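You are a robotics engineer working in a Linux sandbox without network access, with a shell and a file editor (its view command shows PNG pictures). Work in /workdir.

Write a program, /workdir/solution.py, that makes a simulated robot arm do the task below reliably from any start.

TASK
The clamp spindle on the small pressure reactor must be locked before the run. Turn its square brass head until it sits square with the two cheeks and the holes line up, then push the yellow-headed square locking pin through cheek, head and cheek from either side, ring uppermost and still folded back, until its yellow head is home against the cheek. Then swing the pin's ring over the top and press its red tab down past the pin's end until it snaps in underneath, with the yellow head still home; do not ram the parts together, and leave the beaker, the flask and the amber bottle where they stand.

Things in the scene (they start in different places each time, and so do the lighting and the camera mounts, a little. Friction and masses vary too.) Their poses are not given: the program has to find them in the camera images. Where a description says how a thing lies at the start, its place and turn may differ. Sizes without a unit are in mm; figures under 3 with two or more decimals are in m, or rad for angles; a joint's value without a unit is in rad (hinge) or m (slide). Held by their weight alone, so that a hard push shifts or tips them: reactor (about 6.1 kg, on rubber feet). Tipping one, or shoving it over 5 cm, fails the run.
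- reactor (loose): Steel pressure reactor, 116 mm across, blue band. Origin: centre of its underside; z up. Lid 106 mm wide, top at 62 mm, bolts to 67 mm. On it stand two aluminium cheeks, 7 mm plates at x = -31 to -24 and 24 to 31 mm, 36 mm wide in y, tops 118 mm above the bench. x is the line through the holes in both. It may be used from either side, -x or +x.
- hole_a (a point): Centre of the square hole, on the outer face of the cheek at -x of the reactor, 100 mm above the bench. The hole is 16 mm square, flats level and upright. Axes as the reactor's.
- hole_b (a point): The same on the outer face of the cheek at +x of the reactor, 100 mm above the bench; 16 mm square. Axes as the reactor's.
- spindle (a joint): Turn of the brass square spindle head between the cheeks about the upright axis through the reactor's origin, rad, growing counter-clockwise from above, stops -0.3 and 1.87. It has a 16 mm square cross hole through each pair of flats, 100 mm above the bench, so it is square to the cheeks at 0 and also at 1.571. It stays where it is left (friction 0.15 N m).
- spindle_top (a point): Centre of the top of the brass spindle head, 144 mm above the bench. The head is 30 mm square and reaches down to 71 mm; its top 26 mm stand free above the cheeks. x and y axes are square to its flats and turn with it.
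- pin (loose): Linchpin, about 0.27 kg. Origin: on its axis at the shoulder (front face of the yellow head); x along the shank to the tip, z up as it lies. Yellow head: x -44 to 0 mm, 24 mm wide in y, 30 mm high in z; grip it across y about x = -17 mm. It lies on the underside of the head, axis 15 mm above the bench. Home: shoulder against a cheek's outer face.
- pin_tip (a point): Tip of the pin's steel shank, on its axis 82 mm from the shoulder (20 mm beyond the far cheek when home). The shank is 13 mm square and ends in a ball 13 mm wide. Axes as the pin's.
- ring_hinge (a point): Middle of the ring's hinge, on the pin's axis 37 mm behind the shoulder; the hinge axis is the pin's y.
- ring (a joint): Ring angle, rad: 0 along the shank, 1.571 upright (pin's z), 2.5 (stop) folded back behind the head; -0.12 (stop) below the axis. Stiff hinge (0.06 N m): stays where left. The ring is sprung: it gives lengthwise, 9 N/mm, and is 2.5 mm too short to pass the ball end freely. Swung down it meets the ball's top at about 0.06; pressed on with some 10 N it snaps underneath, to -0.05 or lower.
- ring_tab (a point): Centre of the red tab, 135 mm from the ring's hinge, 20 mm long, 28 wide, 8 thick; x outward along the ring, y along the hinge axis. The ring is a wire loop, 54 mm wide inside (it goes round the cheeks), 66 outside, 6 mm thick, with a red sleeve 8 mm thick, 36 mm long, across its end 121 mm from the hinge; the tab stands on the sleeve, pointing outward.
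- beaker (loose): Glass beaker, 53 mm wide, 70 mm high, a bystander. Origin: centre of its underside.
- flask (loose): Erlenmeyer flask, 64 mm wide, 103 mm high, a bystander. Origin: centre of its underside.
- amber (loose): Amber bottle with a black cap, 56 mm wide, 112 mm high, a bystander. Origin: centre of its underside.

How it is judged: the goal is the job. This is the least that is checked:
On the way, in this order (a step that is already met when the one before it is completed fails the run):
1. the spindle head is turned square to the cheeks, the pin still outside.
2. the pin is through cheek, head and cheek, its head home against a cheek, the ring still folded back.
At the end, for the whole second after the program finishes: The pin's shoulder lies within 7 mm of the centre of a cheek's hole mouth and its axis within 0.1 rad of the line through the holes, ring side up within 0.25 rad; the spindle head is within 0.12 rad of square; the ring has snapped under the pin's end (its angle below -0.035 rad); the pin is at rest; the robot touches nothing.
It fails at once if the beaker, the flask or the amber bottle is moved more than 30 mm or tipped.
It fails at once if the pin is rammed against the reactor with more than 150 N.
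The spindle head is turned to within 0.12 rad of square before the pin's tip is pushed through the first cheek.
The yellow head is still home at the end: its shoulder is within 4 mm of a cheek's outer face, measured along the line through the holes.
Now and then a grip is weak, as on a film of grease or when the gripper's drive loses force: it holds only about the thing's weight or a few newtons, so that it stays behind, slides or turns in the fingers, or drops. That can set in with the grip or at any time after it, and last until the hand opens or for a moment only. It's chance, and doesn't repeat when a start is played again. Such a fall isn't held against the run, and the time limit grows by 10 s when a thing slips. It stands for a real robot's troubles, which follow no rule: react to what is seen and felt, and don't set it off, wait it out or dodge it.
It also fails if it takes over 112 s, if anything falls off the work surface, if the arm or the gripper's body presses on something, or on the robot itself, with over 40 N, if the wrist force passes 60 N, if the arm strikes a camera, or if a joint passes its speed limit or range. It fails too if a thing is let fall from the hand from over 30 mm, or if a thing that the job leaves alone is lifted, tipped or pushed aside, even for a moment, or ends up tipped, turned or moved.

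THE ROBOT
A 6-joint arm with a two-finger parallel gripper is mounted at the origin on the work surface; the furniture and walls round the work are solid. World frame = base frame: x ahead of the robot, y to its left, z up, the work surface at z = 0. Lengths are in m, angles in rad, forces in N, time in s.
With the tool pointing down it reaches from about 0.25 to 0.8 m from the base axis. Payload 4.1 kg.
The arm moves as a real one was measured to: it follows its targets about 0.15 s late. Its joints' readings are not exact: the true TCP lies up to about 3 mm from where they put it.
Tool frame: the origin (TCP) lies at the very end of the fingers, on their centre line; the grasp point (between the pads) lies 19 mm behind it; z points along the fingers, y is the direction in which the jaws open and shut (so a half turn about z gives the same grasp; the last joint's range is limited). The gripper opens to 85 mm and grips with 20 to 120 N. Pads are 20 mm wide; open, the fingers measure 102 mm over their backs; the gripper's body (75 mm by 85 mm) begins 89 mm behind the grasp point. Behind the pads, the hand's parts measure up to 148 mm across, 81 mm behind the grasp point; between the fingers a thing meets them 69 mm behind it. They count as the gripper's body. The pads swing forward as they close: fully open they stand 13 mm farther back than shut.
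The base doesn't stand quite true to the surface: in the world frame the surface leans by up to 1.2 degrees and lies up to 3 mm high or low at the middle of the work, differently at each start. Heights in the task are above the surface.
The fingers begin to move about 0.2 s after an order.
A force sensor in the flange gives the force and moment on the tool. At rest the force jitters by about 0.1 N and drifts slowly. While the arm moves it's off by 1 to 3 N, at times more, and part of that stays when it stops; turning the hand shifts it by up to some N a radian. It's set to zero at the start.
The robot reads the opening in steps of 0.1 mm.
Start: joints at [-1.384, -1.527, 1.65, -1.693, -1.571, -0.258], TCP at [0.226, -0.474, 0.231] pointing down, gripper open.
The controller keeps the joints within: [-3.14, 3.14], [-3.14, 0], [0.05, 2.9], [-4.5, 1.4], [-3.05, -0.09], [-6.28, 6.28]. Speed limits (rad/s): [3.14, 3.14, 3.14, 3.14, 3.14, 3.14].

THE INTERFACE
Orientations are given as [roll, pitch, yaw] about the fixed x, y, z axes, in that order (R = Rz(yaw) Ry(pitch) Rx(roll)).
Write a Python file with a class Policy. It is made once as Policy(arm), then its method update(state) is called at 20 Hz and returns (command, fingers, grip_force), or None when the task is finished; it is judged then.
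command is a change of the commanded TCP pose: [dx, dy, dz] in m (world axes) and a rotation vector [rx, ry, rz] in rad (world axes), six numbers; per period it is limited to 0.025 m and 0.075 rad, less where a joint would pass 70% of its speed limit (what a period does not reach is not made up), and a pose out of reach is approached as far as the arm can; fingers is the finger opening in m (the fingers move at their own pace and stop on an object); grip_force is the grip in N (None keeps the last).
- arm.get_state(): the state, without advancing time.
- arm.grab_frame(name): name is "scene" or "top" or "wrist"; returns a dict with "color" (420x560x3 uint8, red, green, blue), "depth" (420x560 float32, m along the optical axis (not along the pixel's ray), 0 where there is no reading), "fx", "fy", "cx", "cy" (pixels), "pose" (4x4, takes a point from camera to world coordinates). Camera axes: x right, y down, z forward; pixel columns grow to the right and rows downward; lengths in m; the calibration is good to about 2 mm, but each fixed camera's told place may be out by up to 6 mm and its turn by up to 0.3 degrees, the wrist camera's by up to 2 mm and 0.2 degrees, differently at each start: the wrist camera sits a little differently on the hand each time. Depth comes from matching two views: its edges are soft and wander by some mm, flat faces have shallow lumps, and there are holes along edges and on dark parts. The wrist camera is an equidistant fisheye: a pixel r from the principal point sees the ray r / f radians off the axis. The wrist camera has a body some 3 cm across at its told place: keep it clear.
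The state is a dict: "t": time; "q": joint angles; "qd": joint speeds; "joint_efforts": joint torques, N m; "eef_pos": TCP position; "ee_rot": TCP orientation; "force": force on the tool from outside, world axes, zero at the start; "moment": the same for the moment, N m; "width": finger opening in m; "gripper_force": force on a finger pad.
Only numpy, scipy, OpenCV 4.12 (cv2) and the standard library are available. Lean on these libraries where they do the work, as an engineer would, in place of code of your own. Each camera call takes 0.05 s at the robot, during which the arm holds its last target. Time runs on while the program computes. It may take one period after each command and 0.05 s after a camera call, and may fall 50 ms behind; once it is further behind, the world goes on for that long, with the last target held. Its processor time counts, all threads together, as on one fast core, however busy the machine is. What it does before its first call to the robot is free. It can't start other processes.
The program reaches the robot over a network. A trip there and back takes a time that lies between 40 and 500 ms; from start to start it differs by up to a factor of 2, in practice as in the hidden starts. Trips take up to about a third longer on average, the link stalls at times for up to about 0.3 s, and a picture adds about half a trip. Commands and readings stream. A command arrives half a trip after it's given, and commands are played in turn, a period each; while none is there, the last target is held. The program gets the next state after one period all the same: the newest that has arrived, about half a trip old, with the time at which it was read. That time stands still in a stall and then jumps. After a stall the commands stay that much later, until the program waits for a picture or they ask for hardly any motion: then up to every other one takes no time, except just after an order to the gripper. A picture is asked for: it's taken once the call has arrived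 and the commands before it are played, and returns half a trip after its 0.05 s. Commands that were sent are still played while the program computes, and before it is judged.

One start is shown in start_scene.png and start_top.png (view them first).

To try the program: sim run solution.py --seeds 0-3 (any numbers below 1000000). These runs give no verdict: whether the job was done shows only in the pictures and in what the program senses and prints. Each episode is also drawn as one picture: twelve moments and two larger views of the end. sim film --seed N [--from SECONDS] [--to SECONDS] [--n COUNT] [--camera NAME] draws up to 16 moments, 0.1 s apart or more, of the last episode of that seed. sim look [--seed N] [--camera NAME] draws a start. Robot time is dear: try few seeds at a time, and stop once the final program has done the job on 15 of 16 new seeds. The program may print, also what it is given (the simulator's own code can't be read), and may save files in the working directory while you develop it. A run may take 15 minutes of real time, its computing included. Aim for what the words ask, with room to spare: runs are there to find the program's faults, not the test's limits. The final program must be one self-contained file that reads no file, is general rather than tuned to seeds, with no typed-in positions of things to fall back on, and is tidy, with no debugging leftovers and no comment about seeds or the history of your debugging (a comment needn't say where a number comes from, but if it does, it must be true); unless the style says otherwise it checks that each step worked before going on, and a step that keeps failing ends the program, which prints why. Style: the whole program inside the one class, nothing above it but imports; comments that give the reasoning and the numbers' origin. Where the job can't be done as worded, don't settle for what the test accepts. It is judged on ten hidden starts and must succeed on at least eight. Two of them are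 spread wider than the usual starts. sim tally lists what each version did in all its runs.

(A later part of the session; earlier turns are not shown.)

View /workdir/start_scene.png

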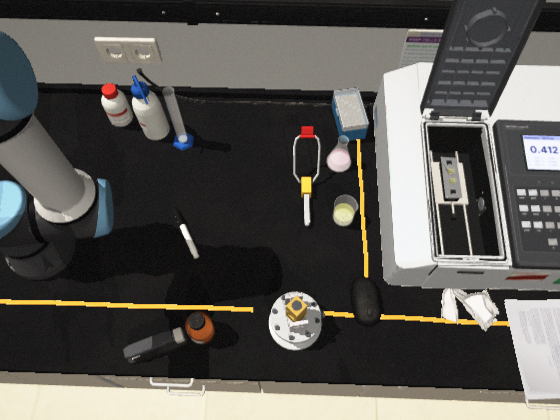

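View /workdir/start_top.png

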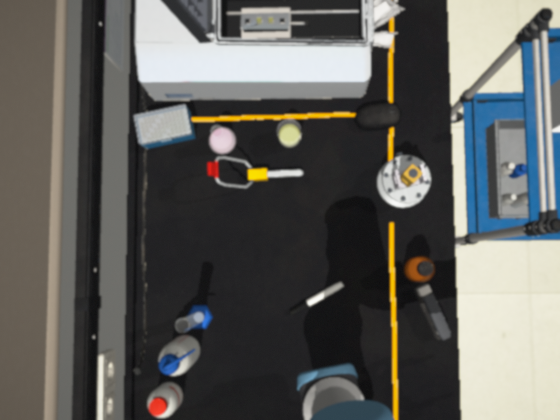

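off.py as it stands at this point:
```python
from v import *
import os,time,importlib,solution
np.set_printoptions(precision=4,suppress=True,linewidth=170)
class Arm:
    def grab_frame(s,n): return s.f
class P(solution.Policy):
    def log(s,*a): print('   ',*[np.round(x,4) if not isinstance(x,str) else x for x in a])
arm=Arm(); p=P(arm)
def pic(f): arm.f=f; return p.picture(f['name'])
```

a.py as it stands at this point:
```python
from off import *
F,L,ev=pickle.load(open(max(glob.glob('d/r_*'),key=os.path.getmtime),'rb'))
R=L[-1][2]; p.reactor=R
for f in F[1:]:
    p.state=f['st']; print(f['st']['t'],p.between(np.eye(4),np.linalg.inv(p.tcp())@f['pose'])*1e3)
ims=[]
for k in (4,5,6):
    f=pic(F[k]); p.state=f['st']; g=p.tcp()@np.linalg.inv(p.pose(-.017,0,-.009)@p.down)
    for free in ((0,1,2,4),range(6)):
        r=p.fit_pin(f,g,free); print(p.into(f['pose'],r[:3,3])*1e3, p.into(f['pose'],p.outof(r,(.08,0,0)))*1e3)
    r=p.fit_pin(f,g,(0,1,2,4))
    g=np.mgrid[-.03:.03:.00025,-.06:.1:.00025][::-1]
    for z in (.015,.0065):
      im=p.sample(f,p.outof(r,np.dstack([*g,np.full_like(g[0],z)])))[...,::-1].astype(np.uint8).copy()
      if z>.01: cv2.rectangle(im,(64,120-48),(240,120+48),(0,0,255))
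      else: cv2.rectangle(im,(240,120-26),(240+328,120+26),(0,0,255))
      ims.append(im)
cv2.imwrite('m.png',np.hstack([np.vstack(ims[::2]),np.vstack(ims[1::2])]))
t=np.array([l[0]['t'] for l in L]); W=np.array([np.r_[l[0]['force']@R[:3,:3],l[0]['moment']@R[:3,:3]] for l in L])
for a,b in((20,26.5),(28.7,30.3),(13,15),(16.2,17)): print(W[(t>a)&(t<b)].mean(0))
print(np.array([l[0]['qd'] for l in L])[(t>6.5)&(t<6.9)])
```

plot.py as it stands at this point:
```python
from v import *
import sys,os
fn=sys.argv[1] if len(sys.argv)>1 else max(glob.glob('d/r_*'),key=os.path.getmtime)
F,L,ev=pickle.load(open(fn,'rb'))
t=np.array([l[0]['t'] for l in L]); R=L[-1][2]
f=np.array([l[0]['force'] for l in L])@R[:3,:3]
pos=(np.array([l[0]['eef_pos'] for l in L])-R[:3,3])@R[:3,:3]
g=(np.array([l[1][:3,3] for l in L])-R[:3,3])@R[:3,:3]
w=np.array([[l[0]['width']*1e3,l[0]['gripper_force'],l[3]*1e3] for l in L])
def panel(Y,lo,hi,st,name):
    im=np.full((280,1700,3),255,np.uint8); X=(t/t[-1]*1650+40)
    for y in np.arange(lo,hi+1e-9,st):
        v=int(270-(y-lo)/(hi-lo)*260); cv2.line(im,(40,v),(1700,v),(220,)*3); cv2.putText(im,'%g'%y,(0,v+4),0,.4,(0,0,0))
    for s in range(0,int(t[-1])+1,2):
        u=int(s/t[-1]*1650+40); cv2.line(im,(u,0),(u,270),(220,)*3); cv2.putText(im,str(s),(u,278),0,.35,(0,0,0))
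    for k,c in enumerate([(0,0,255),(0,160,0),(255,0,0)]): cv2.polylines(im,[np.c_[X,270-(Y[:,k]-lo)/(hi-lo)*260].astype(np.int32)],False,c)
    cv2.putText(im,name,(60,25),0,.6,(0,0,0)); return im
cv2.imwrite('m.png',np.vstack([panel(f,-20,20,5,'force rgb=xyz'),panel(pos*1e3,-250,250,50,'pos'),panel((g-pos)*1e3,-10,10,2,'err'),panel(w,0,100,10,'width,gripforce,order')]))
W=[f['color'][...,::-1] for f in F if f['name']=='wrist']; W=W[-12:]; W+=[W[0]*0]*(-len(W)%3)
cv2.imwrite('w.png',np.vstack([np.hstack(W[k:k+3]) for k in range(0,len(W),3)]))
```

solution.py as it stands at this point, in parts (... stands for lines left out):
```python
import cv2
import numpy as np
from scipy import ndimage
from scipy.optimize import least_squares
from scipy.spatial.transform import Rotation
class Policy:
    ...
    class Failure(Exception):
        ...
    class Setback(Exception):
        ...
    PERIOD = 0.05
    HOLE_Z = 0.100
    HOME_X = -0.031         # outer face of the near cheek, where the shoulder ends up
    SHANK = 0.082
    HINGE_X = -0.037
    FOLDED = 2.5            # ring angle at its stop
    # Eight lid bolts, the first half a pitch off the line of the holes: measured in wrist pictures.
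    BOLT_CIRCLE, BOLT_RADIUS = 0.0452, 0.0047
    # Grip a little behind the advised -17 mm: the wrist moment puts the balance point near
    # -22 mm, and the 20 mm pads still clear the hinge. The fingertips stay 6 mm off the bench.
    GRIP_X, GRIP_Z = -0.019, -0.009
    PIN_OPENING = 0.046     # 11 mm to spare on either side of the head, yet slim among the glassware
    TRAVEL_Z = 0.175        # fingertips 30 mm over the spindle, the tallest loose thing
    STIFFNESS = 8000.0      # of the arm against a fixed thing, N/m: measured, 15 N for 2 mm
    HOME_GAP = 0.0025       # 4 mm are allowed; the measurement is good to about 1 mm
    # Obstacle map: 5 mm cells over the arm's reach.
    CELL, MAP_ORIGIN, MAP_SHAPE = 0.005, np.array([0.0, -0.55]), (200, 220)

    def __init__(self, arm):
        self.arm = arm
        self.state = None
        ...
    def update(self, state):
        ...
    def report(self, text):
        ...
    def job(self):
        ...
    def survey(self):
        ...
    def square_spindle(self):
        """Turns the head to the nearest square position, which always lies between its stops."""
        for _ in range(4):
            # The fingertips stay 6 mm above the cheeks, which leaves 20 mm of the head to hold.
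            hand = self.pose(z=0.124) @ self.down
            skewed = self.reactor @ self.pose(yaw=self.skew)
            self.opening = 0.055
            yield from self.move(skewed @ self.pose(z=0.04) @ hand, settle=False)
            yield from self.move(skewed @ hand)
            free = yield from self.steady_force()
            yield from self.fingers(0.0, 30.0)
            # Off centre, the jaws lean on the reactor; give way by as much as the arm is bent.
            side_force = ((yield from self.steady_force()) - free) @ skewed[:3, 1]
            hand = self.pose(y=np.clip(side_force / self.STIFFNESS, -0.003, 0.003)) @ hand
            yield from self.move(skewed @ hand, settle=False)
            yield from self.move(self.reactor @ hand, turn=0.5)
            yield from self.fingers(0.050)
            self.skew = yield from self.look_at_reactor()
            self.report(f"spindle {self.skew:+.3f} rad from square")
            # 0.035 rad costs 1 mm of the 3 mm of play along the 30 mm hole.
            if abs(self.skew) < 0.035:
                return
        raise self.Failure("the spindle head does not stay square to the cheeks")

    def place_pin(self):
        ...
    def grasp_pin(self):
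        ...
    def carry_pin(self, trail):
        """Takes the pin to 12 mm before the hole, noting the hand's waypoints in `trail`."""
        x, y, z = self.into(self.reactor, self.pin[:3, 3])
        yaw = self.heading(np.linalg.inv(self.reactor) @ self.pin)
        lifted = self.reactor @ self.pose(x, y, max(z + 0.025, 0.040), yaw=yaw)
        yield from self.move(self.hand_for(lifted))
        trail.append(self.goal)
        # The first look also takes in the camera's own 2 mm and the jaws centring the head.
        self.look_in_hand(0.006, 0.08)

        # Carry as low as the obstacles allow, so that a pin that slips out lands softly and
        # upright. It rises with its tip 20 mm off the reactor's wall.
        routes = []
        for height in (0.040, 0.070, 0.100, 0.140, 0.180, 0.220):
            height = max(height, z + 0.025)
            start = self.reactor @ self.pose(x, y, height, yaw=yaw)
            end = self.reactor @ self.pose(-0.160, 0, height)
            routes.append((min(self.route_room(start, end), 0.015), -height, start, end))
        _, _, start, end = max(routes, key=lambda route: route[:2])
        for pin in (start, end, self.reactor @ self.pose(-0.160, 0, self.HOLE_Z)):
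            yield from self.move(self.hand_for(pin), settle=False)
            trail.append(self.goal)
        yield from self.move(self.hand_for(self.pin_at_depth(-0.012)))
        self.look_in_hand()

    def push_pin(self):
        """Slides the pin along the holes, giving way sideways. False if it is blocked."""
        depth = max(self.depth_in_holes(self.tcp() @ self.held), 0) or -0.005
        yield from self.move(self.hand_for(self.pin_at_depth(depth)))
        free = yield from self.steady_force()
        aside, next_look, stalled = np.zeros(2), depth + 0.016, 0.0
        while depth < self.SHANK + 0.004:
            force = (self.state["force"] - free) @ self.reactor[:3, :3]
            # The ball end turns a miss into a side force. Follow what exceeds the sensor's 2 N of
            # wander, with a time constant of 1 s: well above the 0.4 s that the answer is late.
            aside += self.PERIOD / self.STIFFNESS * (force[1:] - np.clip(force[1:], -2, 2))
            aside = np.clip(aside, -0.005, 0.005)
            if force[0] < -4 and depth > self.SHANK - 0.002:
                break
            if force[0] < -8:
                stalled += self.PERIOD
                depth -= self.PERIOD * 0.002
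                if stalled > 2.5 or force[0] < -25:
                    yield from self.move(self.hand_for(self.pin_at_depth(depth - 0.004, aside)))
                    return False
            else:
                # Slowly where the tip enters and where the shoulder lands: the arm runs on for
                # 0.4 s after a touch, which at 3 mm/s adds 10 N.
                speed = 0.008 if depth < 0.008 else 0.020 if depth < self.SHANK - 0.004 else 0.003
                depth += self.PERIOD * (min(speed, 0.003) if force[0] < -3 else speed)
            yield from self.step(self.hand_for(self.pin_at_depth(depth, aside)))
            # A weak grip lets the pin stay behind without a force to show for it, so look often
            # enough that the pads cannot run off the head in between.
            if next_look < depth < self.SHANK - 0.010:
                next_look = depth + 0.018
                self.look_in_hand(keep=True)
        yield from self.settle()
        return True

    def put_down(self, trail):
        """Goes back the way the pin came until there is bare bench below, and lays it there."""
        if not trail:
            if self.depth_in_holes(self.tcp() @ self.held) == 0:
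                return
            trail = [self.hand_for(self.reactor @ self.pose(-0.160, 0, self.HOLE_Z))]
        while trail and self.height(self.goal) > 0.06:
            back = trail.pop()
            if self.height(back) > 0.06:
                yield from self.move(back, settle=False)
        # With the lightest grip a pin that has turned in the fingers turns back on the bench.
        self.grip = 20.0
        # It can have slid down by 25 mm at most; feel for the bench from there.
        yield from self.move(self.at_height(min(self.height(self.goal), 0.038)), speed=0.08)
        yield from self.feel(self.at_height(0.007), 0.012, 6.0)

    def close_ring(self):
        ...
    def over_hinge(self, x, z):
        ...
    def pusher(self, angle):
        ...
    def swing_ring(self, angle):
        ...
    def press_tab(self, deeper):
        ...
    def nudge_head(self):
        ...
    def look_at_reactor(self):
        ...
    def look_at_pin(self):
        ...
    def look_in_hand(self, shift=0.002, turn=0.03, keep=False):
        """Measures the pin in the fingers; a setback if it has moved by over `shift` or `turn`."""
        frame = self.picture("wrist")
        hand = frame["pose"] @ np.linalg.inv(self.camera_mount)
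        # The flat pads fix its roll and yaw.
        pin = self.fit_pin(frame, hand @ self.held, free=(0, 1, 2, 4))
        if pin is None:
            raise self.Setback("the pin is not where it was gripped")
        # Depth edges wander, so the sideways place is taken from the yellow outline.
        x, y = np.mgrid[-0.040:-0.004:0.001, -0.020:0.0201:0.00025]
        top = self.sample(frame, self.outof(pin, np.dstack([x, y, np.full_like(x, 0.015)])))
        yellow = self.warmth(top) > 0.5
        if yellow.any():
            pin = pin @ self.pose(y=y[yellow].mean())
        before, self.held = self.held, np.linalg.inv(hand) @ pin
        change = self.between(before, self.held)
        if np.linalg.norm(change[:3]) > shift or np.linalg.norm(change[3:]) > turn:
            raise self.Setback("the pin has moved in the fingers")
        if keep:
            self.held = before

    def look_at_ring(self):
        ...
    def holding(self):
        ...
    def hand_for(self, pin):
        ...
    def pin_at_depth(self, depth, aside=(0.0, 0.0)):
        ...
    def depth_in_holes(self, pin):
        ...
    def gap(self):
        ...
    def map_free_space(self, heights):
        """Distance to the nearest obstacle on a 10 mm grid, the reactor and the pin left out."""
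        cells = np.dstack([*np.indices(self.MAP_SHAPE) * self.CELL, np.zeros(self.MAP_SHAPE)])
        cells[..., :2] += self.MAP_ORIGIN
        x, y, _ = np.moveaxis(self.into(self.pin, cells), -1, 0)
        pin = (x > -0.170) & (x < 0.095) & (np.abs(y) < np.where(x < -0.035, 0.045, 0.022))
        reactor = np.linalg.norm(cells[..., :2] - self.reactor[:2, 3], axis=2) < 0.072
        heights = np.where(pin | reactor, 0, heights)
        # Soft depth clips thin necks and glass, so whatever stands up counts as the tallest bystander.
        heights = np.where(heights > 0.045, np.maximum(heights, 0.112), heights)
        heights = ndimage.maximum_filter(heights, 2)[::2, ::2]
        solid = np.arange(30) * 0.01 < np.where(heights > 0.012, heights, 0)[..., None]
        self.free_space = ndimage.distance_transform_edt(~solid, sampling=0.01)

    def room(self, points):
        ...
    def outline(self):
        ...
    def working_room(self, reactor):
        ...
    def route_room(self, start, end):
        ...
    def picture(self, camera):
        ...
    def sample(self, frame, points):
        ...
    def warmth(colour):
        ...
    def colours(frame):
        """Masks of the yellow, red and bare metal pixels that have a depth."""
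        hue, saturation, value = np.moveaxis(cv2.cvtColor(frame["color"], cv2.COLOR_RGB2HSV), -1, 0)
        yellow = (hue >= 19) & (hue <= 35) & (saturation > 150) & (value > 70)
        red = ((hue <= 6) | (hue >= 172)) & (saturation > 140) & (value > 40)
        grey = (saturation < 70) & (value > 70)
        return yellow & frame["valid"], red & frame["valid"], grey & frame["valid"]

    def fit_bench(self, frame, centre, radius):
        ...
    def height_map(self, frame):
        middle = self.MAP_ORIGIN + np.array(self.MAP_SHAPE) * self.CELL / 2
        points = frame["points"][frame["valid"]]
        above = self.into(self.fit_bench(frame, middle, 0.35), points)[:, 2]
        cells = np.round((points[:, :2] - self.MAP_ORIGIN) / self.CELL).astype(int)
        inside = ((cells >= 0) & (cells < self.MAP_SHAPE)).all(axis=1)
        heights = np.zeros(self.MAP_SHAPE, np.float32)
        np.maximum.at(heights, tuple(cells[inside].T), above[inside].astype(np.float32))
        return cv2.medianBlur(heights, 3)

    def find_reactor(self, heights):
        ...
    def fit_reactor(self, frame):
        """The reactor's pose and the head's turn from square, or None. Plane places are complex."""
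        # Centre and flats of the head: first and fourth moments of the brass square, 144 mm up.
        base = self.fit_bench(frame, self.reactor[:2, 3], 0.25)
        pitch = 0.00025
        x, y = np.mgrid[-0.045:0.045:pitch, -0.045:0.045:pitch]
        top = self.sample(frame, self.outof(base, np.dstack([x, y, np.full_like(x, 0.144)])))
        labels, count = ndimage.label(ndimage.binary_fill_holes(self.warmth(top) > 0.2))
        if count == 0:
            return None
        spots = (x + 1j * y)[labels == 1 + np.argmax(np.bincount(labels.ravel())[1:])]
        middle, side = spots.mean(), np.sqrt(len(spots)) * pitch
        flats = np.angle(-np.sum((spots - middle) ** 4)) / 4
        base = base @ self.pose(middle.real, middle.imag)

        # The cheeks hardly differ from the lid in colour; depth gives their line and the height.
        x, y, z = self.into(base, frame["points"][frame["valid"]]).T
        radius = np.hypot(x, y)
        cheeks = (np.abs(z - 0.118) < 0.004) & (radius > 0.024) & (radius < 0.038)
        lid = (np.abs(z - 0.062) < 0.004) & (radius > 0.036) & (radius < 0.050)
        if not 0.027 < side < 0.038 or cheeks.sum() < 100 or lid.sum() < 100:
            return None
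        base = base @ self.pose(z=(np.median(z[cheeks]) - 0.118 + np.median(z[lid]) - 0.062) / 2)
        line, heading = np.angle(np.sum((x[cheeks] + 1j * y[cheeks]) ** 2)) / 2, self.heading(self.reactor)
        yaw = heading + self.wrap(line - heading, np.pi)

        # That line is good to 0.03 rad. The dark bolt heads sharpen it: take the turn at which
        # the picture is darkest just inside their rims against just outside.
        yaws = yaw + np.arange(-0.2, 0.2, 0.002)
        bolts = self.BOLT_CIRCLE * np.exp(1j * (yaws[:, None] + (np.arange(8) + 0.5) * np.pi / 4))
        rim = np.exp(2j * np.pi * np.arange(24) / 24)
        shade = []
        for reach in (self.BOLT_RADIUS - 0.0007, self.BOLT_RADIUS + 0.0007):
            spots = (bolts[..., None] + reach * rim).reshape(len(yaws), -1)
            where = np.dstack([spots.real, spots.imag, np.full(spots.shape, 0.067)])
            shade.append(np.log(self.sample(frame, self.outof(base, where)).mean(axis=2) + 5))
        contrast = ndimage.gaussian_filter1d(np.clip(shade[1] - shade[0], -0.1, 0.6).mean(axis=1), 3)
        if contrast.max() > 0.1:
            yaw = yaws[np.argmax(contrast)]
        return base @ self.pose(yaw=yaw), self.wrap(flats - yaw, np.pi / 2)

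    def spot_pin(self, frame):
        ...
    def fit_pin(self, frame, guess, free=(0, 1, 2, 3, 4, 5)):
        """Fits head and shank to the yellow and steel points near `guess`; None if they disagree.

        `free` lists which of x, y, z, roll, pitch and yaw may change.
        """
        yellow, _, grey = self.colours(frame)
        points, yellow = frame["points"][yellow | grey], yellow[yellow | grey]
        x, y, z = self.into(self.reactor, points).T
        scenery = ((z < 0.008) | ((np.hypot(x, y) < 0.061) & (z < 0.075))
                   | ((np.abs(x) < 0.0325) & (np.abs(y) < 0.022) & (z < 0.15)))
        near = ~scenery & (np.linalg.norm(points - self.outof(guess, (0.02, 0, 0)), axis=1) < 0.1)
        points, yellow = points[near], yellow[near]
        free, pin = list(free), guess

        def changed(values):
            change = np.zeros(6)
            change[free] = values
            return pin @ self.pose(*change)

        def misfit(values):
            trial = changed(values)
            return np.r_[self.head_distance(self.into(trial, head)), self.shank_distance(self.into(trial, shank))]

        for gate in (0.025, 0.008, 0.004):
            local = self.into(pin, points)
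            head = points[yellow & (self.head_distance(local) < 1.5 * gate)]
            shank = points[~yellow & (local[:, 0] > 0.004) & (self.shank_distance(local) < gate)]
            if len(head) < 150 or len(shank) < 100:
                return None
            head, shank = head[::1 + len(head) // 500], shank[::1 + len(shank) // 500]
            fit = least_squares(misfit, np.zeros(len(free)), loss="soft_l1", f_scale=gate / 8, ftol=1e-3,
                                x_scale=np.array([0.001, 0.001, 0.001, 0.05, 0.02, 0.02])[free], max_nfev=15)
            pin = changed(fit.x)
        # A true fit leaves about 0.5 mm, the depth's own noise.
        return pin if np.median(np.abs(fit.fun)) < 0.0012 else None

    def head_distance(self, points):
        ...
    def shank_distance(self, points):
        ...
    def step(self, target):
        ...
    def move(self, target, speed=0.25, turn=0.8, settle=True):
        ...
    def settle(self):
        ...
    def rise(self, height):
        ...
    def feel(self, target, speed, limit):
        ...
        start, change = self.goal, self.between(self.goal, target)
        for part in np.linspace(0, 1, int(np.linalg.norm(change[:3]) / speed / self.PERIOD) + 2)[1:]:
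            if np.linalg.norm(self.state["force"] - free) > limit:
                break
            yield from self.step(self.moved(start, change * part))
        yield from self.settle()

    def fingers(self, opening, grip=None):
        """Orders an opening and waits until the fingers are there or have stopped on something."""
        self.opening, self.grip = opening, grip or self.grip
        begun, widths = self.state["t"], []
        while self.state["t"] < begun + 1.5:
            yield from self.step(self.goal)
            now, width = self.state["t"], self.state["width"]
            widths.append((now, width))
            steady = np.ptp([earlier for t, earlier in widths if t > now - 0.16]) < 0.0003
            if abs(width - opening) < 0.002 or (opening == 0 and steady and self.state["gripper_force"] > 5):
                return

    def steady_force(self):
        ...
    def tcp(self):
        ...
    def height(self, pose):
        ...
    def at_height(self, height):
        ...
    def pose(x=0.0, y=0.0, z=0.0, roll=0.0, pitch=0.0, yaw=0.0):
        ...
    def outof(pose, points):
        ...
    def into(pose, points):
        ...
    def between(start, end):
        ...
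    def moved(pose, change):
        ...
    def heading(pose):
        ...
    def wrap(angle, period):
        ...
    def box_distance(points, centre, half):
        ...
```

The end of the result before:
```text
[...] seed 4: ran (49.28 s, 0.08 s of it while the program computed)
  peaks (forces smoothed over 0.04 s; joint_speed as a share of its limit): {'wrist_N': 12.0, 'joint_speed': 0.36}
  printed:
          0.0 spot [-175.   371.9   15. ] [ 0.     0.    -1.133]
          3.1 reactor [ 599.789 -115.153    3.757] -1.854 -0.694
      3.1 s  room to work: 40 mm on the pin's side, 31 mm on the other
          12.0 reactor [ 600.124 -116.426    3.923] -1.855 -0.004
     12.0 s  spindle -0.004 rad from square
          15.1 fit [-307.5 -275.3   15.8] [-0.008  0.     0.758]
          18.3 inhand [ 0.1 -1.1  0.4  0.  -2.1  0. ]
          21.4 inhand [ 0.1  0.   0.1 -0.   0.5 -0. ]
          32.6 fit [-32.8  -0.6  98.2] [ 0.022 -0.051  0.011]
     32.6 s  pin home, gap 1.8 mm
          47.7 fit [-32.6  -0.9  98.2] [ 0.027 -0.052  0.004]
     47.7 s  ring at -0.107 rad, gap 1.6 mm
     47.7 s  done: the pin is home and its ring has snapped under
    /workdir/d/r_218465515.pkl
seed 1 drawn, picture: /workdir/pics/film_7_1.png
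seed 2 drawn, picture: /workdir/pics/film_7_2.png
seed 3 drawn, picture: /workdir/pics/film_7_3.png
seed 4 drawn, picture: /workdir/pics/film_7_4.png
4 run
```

```bash
cd /workdir; cat > a.py <<'E'
from off import *
ims=[]
for fn in ('218465417','218465650','218465361','218465515'):
  F,L,ev=pickle.load(open(f'd/r_{fn}.pkl','rb'))
  R=L[-1][2]; p.reactor=R; row=[]
  for k in (-2,-1):
    f=pic(F[k]); r=p.fit_pin(f,R@p.pose(-.031,0,.1))
    g=np.mgrid[-.025:.025:.000125,-.085:.02:.000125][::-1]
    # rear edge of head's top in colour
    x,y=np.mgrid[-.054:-.034:.0001,-.008:.008:.001]
    c=p.sample(f,p.outof(r,np.dstack([x,y,np.full_like(x,.015)]))); v=(c[...,0]-c[...,2]).mean(1); e=x[np.argmax(v>(v[:20].mean()+v[-20:].mean())/2),0]
    x,y=np.mgrid[-.022:.022:.0001,.012:.014:.001]
    c=p.sample(f,p.outof(R,np.dstack([x,y,np.full_like(x,.144)]))); w=p.warmth(c).mean(1)
    print(fn,k,p.into(R,r[:3,3])*1e3,'rear edge',e*1e3,p.into(R,f['pose'][:3,3]))
    im=p.sample(f,p.outof(R,np.dstack([*g,np.full_like(g[0],.1135)])))[...,::-1].astype(np.uint8).copy()
    for xx in (-75,-31): cv2.line(im,(int((xx+85)*8),0),(int((xx+85)*8),400),(0,0,255))
    row.append(im)
  ims.append(np.hstack(row))
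cv2.imwrite('w2.png',np.vstack(ims))
E
python3 a.py; python3 plot.py d/r_218465417.pkl
```

View /workdir/w2.png

View /workdir/m.png

```text
218465417 -2 [-32.3143  -0.352   98.4253] rear edge -43.4 [ 0.014  -0.0023  0.364 ]
218465417 -1 [-33.0028  -0.7752  98.4397] rear edge -42.4 [ 0.0402 -0.0022  0.389 ]
218465650 -2 [-33.1088  -0.9556  98.1775] rear edge -42.2 [ 0.0142 -0.0024  0.364 ]
218465650 -1 [-32.6368  -0.5171  98.2131] rear edge -42.4 [ 0.0402 -0.0022  0.389 ]
218465361 -2 [-33.0786   0.1935  98.1875] rear edge -41.99999999999999 [ 0.0141 -0.0023  0.364 ]
218465361 -1 [-32.5178  -0.4032  98.3173] rear edge -42.4 [ 0.0402 -0.0022  0.389 ]
218465515 -2 [-32.8458  -0.5712  98.239 ] rear edge -42.2 [ 0.0146 -0.0023  0.364 ]
218465515 -1 [-32.6398  -0.9038  98.1798] rear edge -42.3 [ 0.0402 -0.0022  0.389 ]
```

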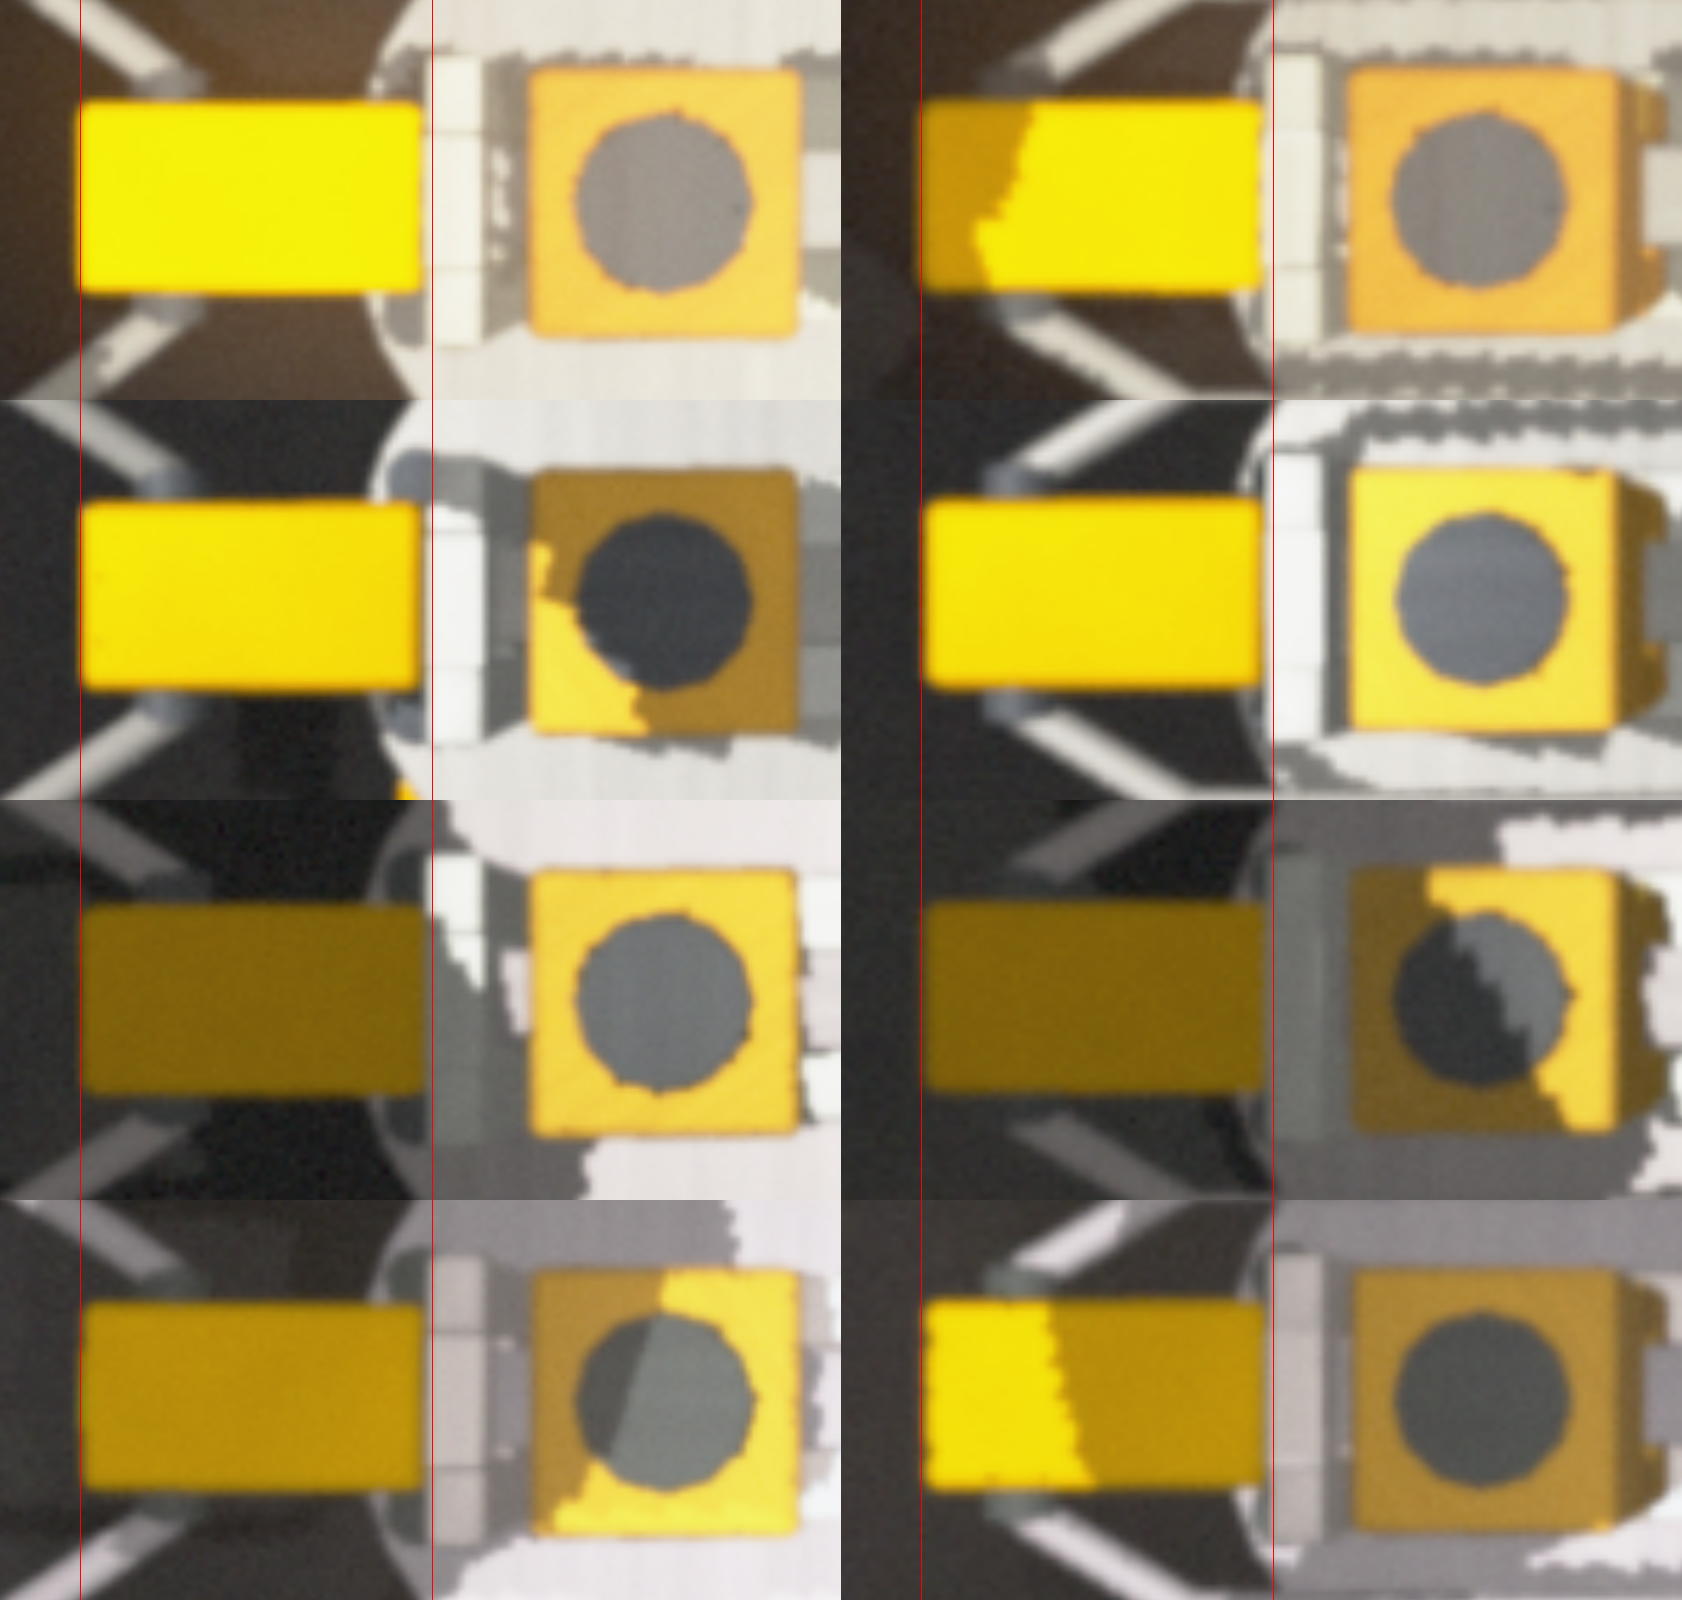

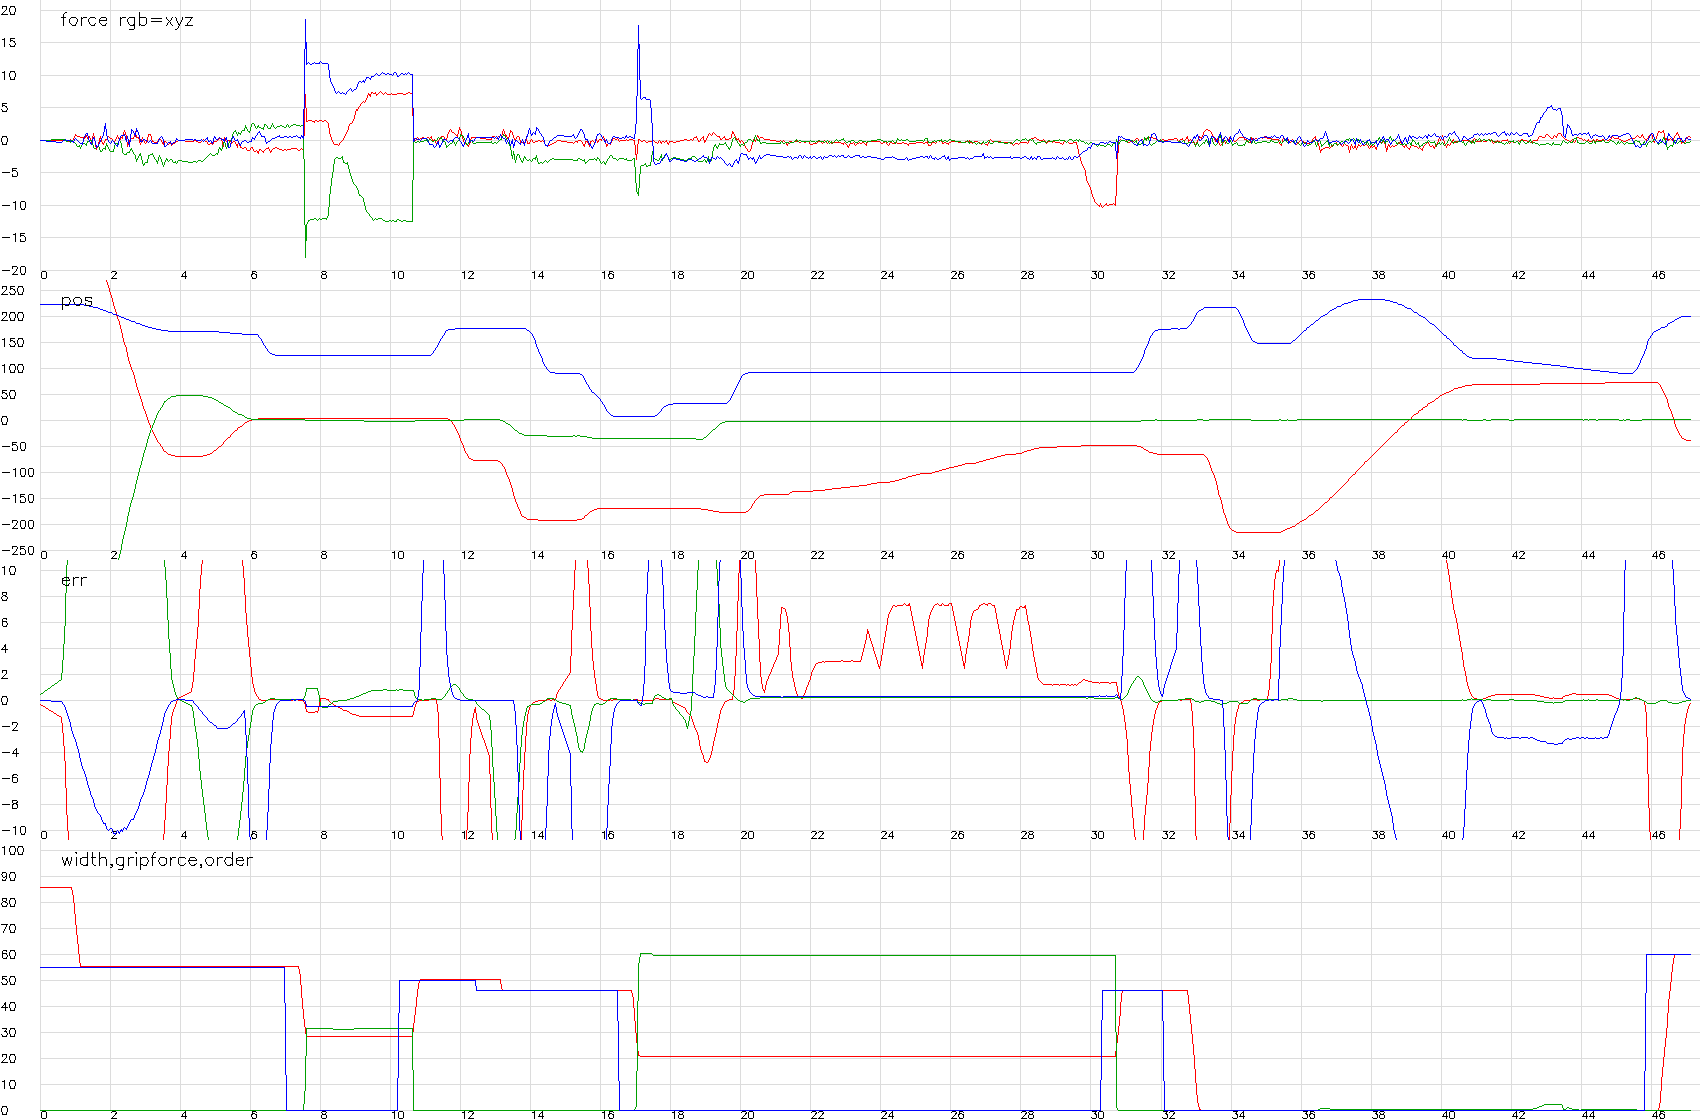

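```bash
cd /workdir; python3 - <<'E'
s=open('solution.py').read()
def rep(a,b):
    global s
    assert s.count(a)==1,(s.count(a),a); s=s.replace(a,b)
def span(a,b,new):
    global s
    i=s.index(a); j=s.index(b,i); s=s[:i]+new+s[j:]
span("            # The fingertips stay 6 mm above","            yield from self.fingers(0.050)",'''            # The fingertips stay 6 mm above the cheeks, which leaves 20 mm of the head to hold.
            hand = self.pose(z=0.124) @ self.down
            skewed = self.reactor @ self.pose(yaw=self.skew)
            self.opening = 0.055
            yield from self.move(skewed @ self.pose(z=0.04) @ hand, settle=False)
            yield from self.move(skewed @ hand)
            free = yield from self.steady_force()
            yield from self.fingers(0.0, 30.0)
            # Off centre by the camera's 2 mm, the jaws would lean on the reactor: give way
            # during a second's rest and all through the turn, made at 0.4 rad/s.
            aside = np.zeros(2)
            for yaw in np.r_[[self.skew] * 20, np.linspace(self.skew, 0, int(abs(self.skew) / 0.02) + 2)]:
                aside = self.give_way(aside, ((self.state["force"] - free) @ self.reactor[:3, :3])[:2])
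                yield from self.step(self.reactor @ self.pose(*aside, yaw=yaw) @ hand)
            yield from self.settle()
''')
span("            # The ball end turns a miss","            if force[0] < -4 and",'''            aside = self.give_way(aside, force[1:])     # the ball end turns a miss into a side force
''')
rep('''    def fingers(self, opening''','''    def give_way(self, aside, force):
        """The sideways offset after one more period of yielding to `force`.

        The sensor's 2 N of wander are ignored. The time constant, 1 s, is well above the 0.4 s
        by which the arm's answer is late.
        """
        return np.clip(aside + self.PERIOD / self.STIFFNESS * (force - np.clip(force, -2, 2)), -0.005, 0.005)

    def fingers(self, opening''')
span("        if not trail:\n","        yield from self.feel(self.at_height(0.007)",'''        if self.depth_in_holes(self.tcp() @ self.held) > 0:
            trail.append(self.hand_for(self.pin_at_depth(self.RISE_DEPTH)))
        # With the lightest grip a pin that has turned in the fingers turns back on the bench.
        if trail:
            for back in reversed(trail):
                if min(self.height(back), self.height(self.goal)) < 0.05:
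                    break
                yield from self.move(back, settle=False)
            # It can have slid down by 25 mm at most; feel for the bench from there.
            self.grip = 20.0
            yield from self.move(self.at_height(min(self.height(self.goal), 0.036)), speed=0.08)
''')
rep('''        # With the lightest grip a pin that has turned in the fingers turns back on the bench.
        if trail:''','''        if trail:''')
rep('''            # It can have slid down by 25 mm at most; feel for the bench from there.
''','''            # With the lightest grip a pin that has turned in the fingers turns back on the bench.
            # It can have slid down by 23 mm at most; feel for the bench from there.
''')
rep('''        # upright. It rises with its tip 20 mm off the reactor's wall.
        routes = []''','''        # upright. It rises only once it is in line with the holes.
        lined_up, routes = self.pin_at_depth(self.RISE_DEPTH), []''')
rep("end = self.reactor @ self.pose(-0.160, 0, height)","end = lined_up @ self.pose(z=height - self.HOLE_Z)")
rep("for pin in (start, end, self.reactor @ self.pose(-0.160, 0, self.HOLE_Z)):","for pin in (start, end, lined_up):")
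rep("    TRAVEL_Z = ","    RISE_DEPTH = -0.047     # tip this far before the cheek: 20 mm off the reactor's wall\n    TRAVEL_Z = ")
rep("HOME_GAP = 0.0025       # 4 mm are allowed; the measurement is good to about 1 mm","HOME_GAP = 0.002        # half of what is allowed")
span("        # Depth edges wander, so the sideways","        before, self.held =","")
rep('''        return pin if np.median(np.abs(fit.fun)) < 0.0012 else None
''','''        return self.sharpen(frame, pin) if np.median(np.abs(fit.fun)) < 0.0012 else None

    def sharpen(self, frame, pin):
        """Depth edges wander by 1 mm, so the head's back and sides are taken from its colour."""
        x, y = np.mgrid[-0.048:-0.004:0.00025, -0.016:0.0161:0.00025]
        top = self.sample(frame, self.outof(pin, np.dstack([x, y, np.full_like(x, 0.015)])))
        yellow = self.warmth(top) > 0.6
        rows, sides = yellow[:, np.abs(y[0]) < 0.008].mean(axis=1) > 0.5, yellow & (x > -0.040)
        back = x[np.argmax(rows), 0] + 0.044
        if abs(back) > 0.003 or not sides.any():
            return pin
        return pin @ self.pose(back, y[sides].mean())
''')
span("        pitch = 0.00025\n","        if count == 0:",'''        points = self.into(base, frame["points"][frame["valid"]])
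        tall = points[(np.abs(points[:, 2] - 0.144) < 0.008) & (np.hypot(points[:, 0], points[:, 1]) < 0.05)]
        if len(tall) < 100:
            return None
        base = base @ self.pose(*np.median(tall[:, :2], axis=0))
        pitch = 0.00025
        x, y = np.mgrid[-0.026:0.026:pitch, -0.026:0.026:pitch]
        warmth = self.warmth(self.sample(frame, self.outof(base, np.dstack([x, y, np.full_like(x, 0.144)]))))
        labels, count = ndimage.label(ndimage.binary_fill_holes(warmth > np.percentile(warmth, (40, 92)).mean()))
''')
rep('''        grey = (saturation < 70) & (value > 70)
''','''        # The black bench fills most of any picture; steel outshines it even in shadow.
        grey = (saturation < 100) & (value > np.clip(1.15 * np.median(value[::4, ::4]), 40, 85))
''')
rep("(saturation > 150) & (value > 70)","(saturation > 150) & (value > 50)")
rep("(hue >= 19) & (hue <= 35)","(hue >= 17) & (hue <= 36)")
rep("heights = np.zeros(self.MAP_SHAPE, np.float32)","heights = np.full(self.MAP_SHAPE, -0.1, np.float32)")
rep('''        heights = np.where(pin | reactor, 0, heights)
''','''        # Where no bench is seen the pin could not be put down, so it may not travel low there.
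        heights = np.where(pin | reactor, 0, np.where(heights < -0.03, 0.030, heights))
''')
open('solution.py','w').write(s)
E
cat > a.py <<'E'
from off import *
for fn in sorted(glob.glob('d/r_*')):
  F,L,ev=pickle.load(open(fn,'rb')); R=L[-1][2]; print(fn)
  f=pic(F[0]); H=p.height_map(f); c=p.find_reactor(H); p.reactor=p.fit_bench(f,c,.35); p.pin=p.spot_pin(f); p.map_free_space(H); p.reactor=R; p.map_shift=c-R[:2,3]
  print(' ',p.map_shift,p.working_room(R),[round(p.route_room(p.pin@p.pose(z=h-.015),R@p.pose(-.16,0,h)),3) for h in (.04,.07,.1,.14)])
  for k in (1,2):
    p.reactor=F[k]['reactor']; r,s=p.fit_reactor(pic(F[k])); print('  R',p.into(R,r[:3,3])*1e3,p.heading(r)-p.heading(R),s)
  p.reactor=R
  for k in (3,-2,-1):
    f=pic(F[k]); r=p.fit_pin(f,F[k]['pin'] if k==3 else R@p.pose(-.031,0,.1)); v=f['color'].max(2)
    g=np.mgrid[.01:.07:.002,-.003:.003:.001]; sh=p.sample(f,p.outof(r,np.dstack([*g,g[0]*0+.0065]))).max(2)
    print('  P',p.into(R,r[:3,3])*1e3,'median V',np.median(v),'shank V',np.percentile(sh,[5,50]))
E
python3 a.py
```

```text
d/r_218123872.pkl
  [ 0.0004 -0.0058] 0.07712391051135008 [np.float64(0.02), np.float64(0.02), np.float64(0.026), np.float64(0.042)]
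  R [-0.5303 -1.4225 -0.1067] -0.0008347985804471048 -0.5151506493419471
  R [-0.011   0.0062 -0.0001] -1.1924444017985536e-05 -0.0022747621857197586
  P [-264.9475  -98.6041   16.2615] median V 67.0 shank V [165.8283 172.2646]
  P [-31.8015  -0.1627  98.473 ] median V 50.0 shank V [ 65.6636 124.334 ]
  P [-31.8365  -0.1601  98.4173] median V 50.0 shank V [ 65.5684 124.1846]
d/r_218465361.pkl
  [ 0.0001 -0.0108] 0.10920742342820706 [np.float64(0.02), np.float64(0.02), np.float64(0.026), np.float64(0.042)]
  R [0.3853 0.0715 0.0026] 0.00018550446513776464 0.3844660113723539
  R [ 0.0074 -0.0044  0.    ] 9.67421996955764e-07 -0.004715411793176472
  P [-209.504   -49.3      15.2439] median V 75.0 shank V [184.732 247.   ]
  P [-30.8019   0.2925  98.3081] median V 46.0 shank V [116.4954 225.8711]
  P [-30.3137  -0.486   98.4182] median V 46.0 shank V [ 52.5672 160.1191]
d/r_218465417.pkl
  [-0.0035  0.0058] 0.08182335387619873 [np.float64(0.02), np.float64(0.02), np.float64(0.025), np.float64(0.042)]
  R [2.1676 0.3924 0.2012] 0.0006718193805972383 0.622516279512433
  R [0.0016 0.0126 0.0001] -3.367505691365125e-05 0.006470150135355457
  P [-153.8276  -45.5147   15.318 ] median V 63.0 shank V [242.     242.9941]
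  P [-31.8146  -0.4591  98.4529] median V 60.0 shank V [156.6467 217.3472]
  P [-31.7043  -0.2259  98.5133] median V 55.0 shank V [139.1203 214.2603]
d/r_218465515.pkl
  [-0.0101  0.0014] 0.040345170793740524 [np.float64(0.02), np.float64(0.02), np.float64(0.026), np.float64(0.042)]
  R [-1.1297 -0.6715 -0.1597] 0.0004611116305393015 -0.693336122517211
  R [ 0.0022  0.0043 -0.0002] -2.2246450721574718e-06 -0.004480955770619577
  P [-306.6891 -274.7582   15.8313] median V 111.0 shank V [247. 247.]
  P [-30.8569   0.1485  98.3562] median V 53.0 shank V [ 89.6596 174.8003]
  P [-30.8601  -0.2278  98.2857] median V 54.0 shank V [ 80.5461 148.2256]
d/r_218465650.pkl
  [-0.0004 -0.0058] 0.06262947234581502 [np.float64(0.02), np.float64(0.02), np.float64(0.026), np.float64(0.042)]
  R [ 0.6351  0.5882 -0.0167] 0.0014736752804198616 -0.7017822851212405
  R [-0.0104  0.0046  0.    ] 9.573636536863717e-06 -0.006649212551976369
  P [-256.4305 -139.5853   15.2058] median V 86.0 shank V [224.5686 228.9263]
  P [-31.3645  -0.0789  98.2827] median V 47.0 shank V [ 66.8003 125.0254]
  P [-31.2387  -0.996   98.2743] median V 47.0 shank V [121.0271 131.5747]
```

```bash
cd /workdir; cat > fault.txt <<'E'

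Base2 = Policy
class Policy(Base2):
    FAULTS = @@
    active=None
    def update(s,st):
        if s.active and st['width']>0.016: st=dict(st,gripper_force=60.0)
        r=super().update(st)
        if r is None: return r
        if s.active and s.opening>0.03: s.active=None
        if not s.active and s.FAULTS and s.watch_grip:
            x,y,z=s.into(s.reactor,(s.goal@s.held)[:3,3]); d=x+.113
            kind,w=s.FAULTS[0]
            hit={'lift':z>.017,'low':z>.035 and z<.045 and abs(y)<.03,'rise':z>.06,'stage':z>.095 and d>-.02,'shallow':z>.095 and d>.006,'mid':z>.095 and d>.035}[kind]
            if hit: s.active=w; s.FAULTS=s.FAULTS[1:]; s.log('FAULT',kind,w)
        if s.active: return r[0],s.active,r[2]
        return r
E
mk(){ cat solution.py wrap.txt > $1; sed "s/@@/$2/" fault.txt >> $1; }
mk f1.py "[('lift',.0238),('stage',.0238),('mid',.0238)]"; mk f2.py "[('stage',.0255),('shallow',.0255)]"
sim run f1.py --seeds 5; sim run f2.py --seeds 6
```

```text
seed 5: ran (47.25 s, 0.14 s of it while the program computed)
  peaks (forces smoothed over 0.04 s; joint_speed as a share of its limit): {'wrist_N': 9.53, 'joint_speed': 0.44}
  printed:
          0.0 spot [102.5 177.8  15. ] [ 0.     0.    -1.883]
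          3.4 reactor [469.372 -19.515  -0.711] -1.714 0.407
      3.4 s  room to work: 69 mm on the pin's side, 31 mm on the other
          11.1 reactor [469.669 -19.587  -0.616] -1.714 -0.003
     11.1 s  spindle -0.003 rad from square
          13.5 fit [-183.8   80.4   15.4] [-0.005  0.001 -0.13 ]
          15.9 FAULT lift 0.024
          16.7 inhand [ 0.  -0.5  0.4 -0.   3.4  0. ]
          19.2 inhand [ 0.1  0.   0.  -0.  -0.4  0. ]
          30.7 fit [-31.2  -0.5  98.3] [-0.014 -0.052 -0.004]
     30.7 s  pin home, gap 0.2 mm
          45.6 fit [-31.1  -0.8  98.3] [-0.023 -0.054  0.003]
     45.6 s  ring at -0.108 rad, gap 0.1 mm
     45.6 s  done: the pin is home and its ring has snapped under
    /workdir/d/r_218640620.pkl
seed 5 drawn, picture: /workdir/pics/film_8_5.png
1 run
seed 6: ran (39.7 s, 0.06 s of it while the program computed)
  peaks (forces smoothed over 0.04 s; joint_speed as a share of its limit): {'wrist_N': 15.15, 'joint_speed': 0.37}
  printed:
          0.0 spot [-40.4 232.2  15. ] [ 0.     0.    -1.533]
          3.5 reactor [540.755  28.327   4.628] -1.65 -0.367
      3.5 s  room to work: 110 mm on the pin's side, 91 mm on the other
          11.0 reactor [540.904  28.074   4.7  ] -1.65 0.002
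     11.0 s  spindle +0.002 rad from square
          13.4 fit [-226.8  -55.7   15.6] [-0.003  0.001  0.164]
          16.6 inhand [ 0.  -0.5  0.3 -0.  -0.1  0. ]
          18.5 FAULT stage 0.026
          19.2 inhand [  9.   -2.3  20.9  -0.  857.2   0. ]
     19.2 s  the pin has moved in the fingers; gripping again
          25.9 fit None
          25.9 spot None
          27.7 spot None
          27.7 spot None
          29.7 fit None
          29.7 spot None
          31.4 spot None
          31.4 spot None
          33.8 fit None
          33.8 spot None
          35.6 spot None
          35.6 spot None
          38.1 fit None
          38.1 spot [-175.8  -12.    32. ] [ 0.     0.    -2.533]
     38.1 s  stopped: the pin cannot be found
    /workdir/d/r_218701228.pkl
seed 6 drawn, picture: /workdir/pics/film_9_6.png
1 run
```

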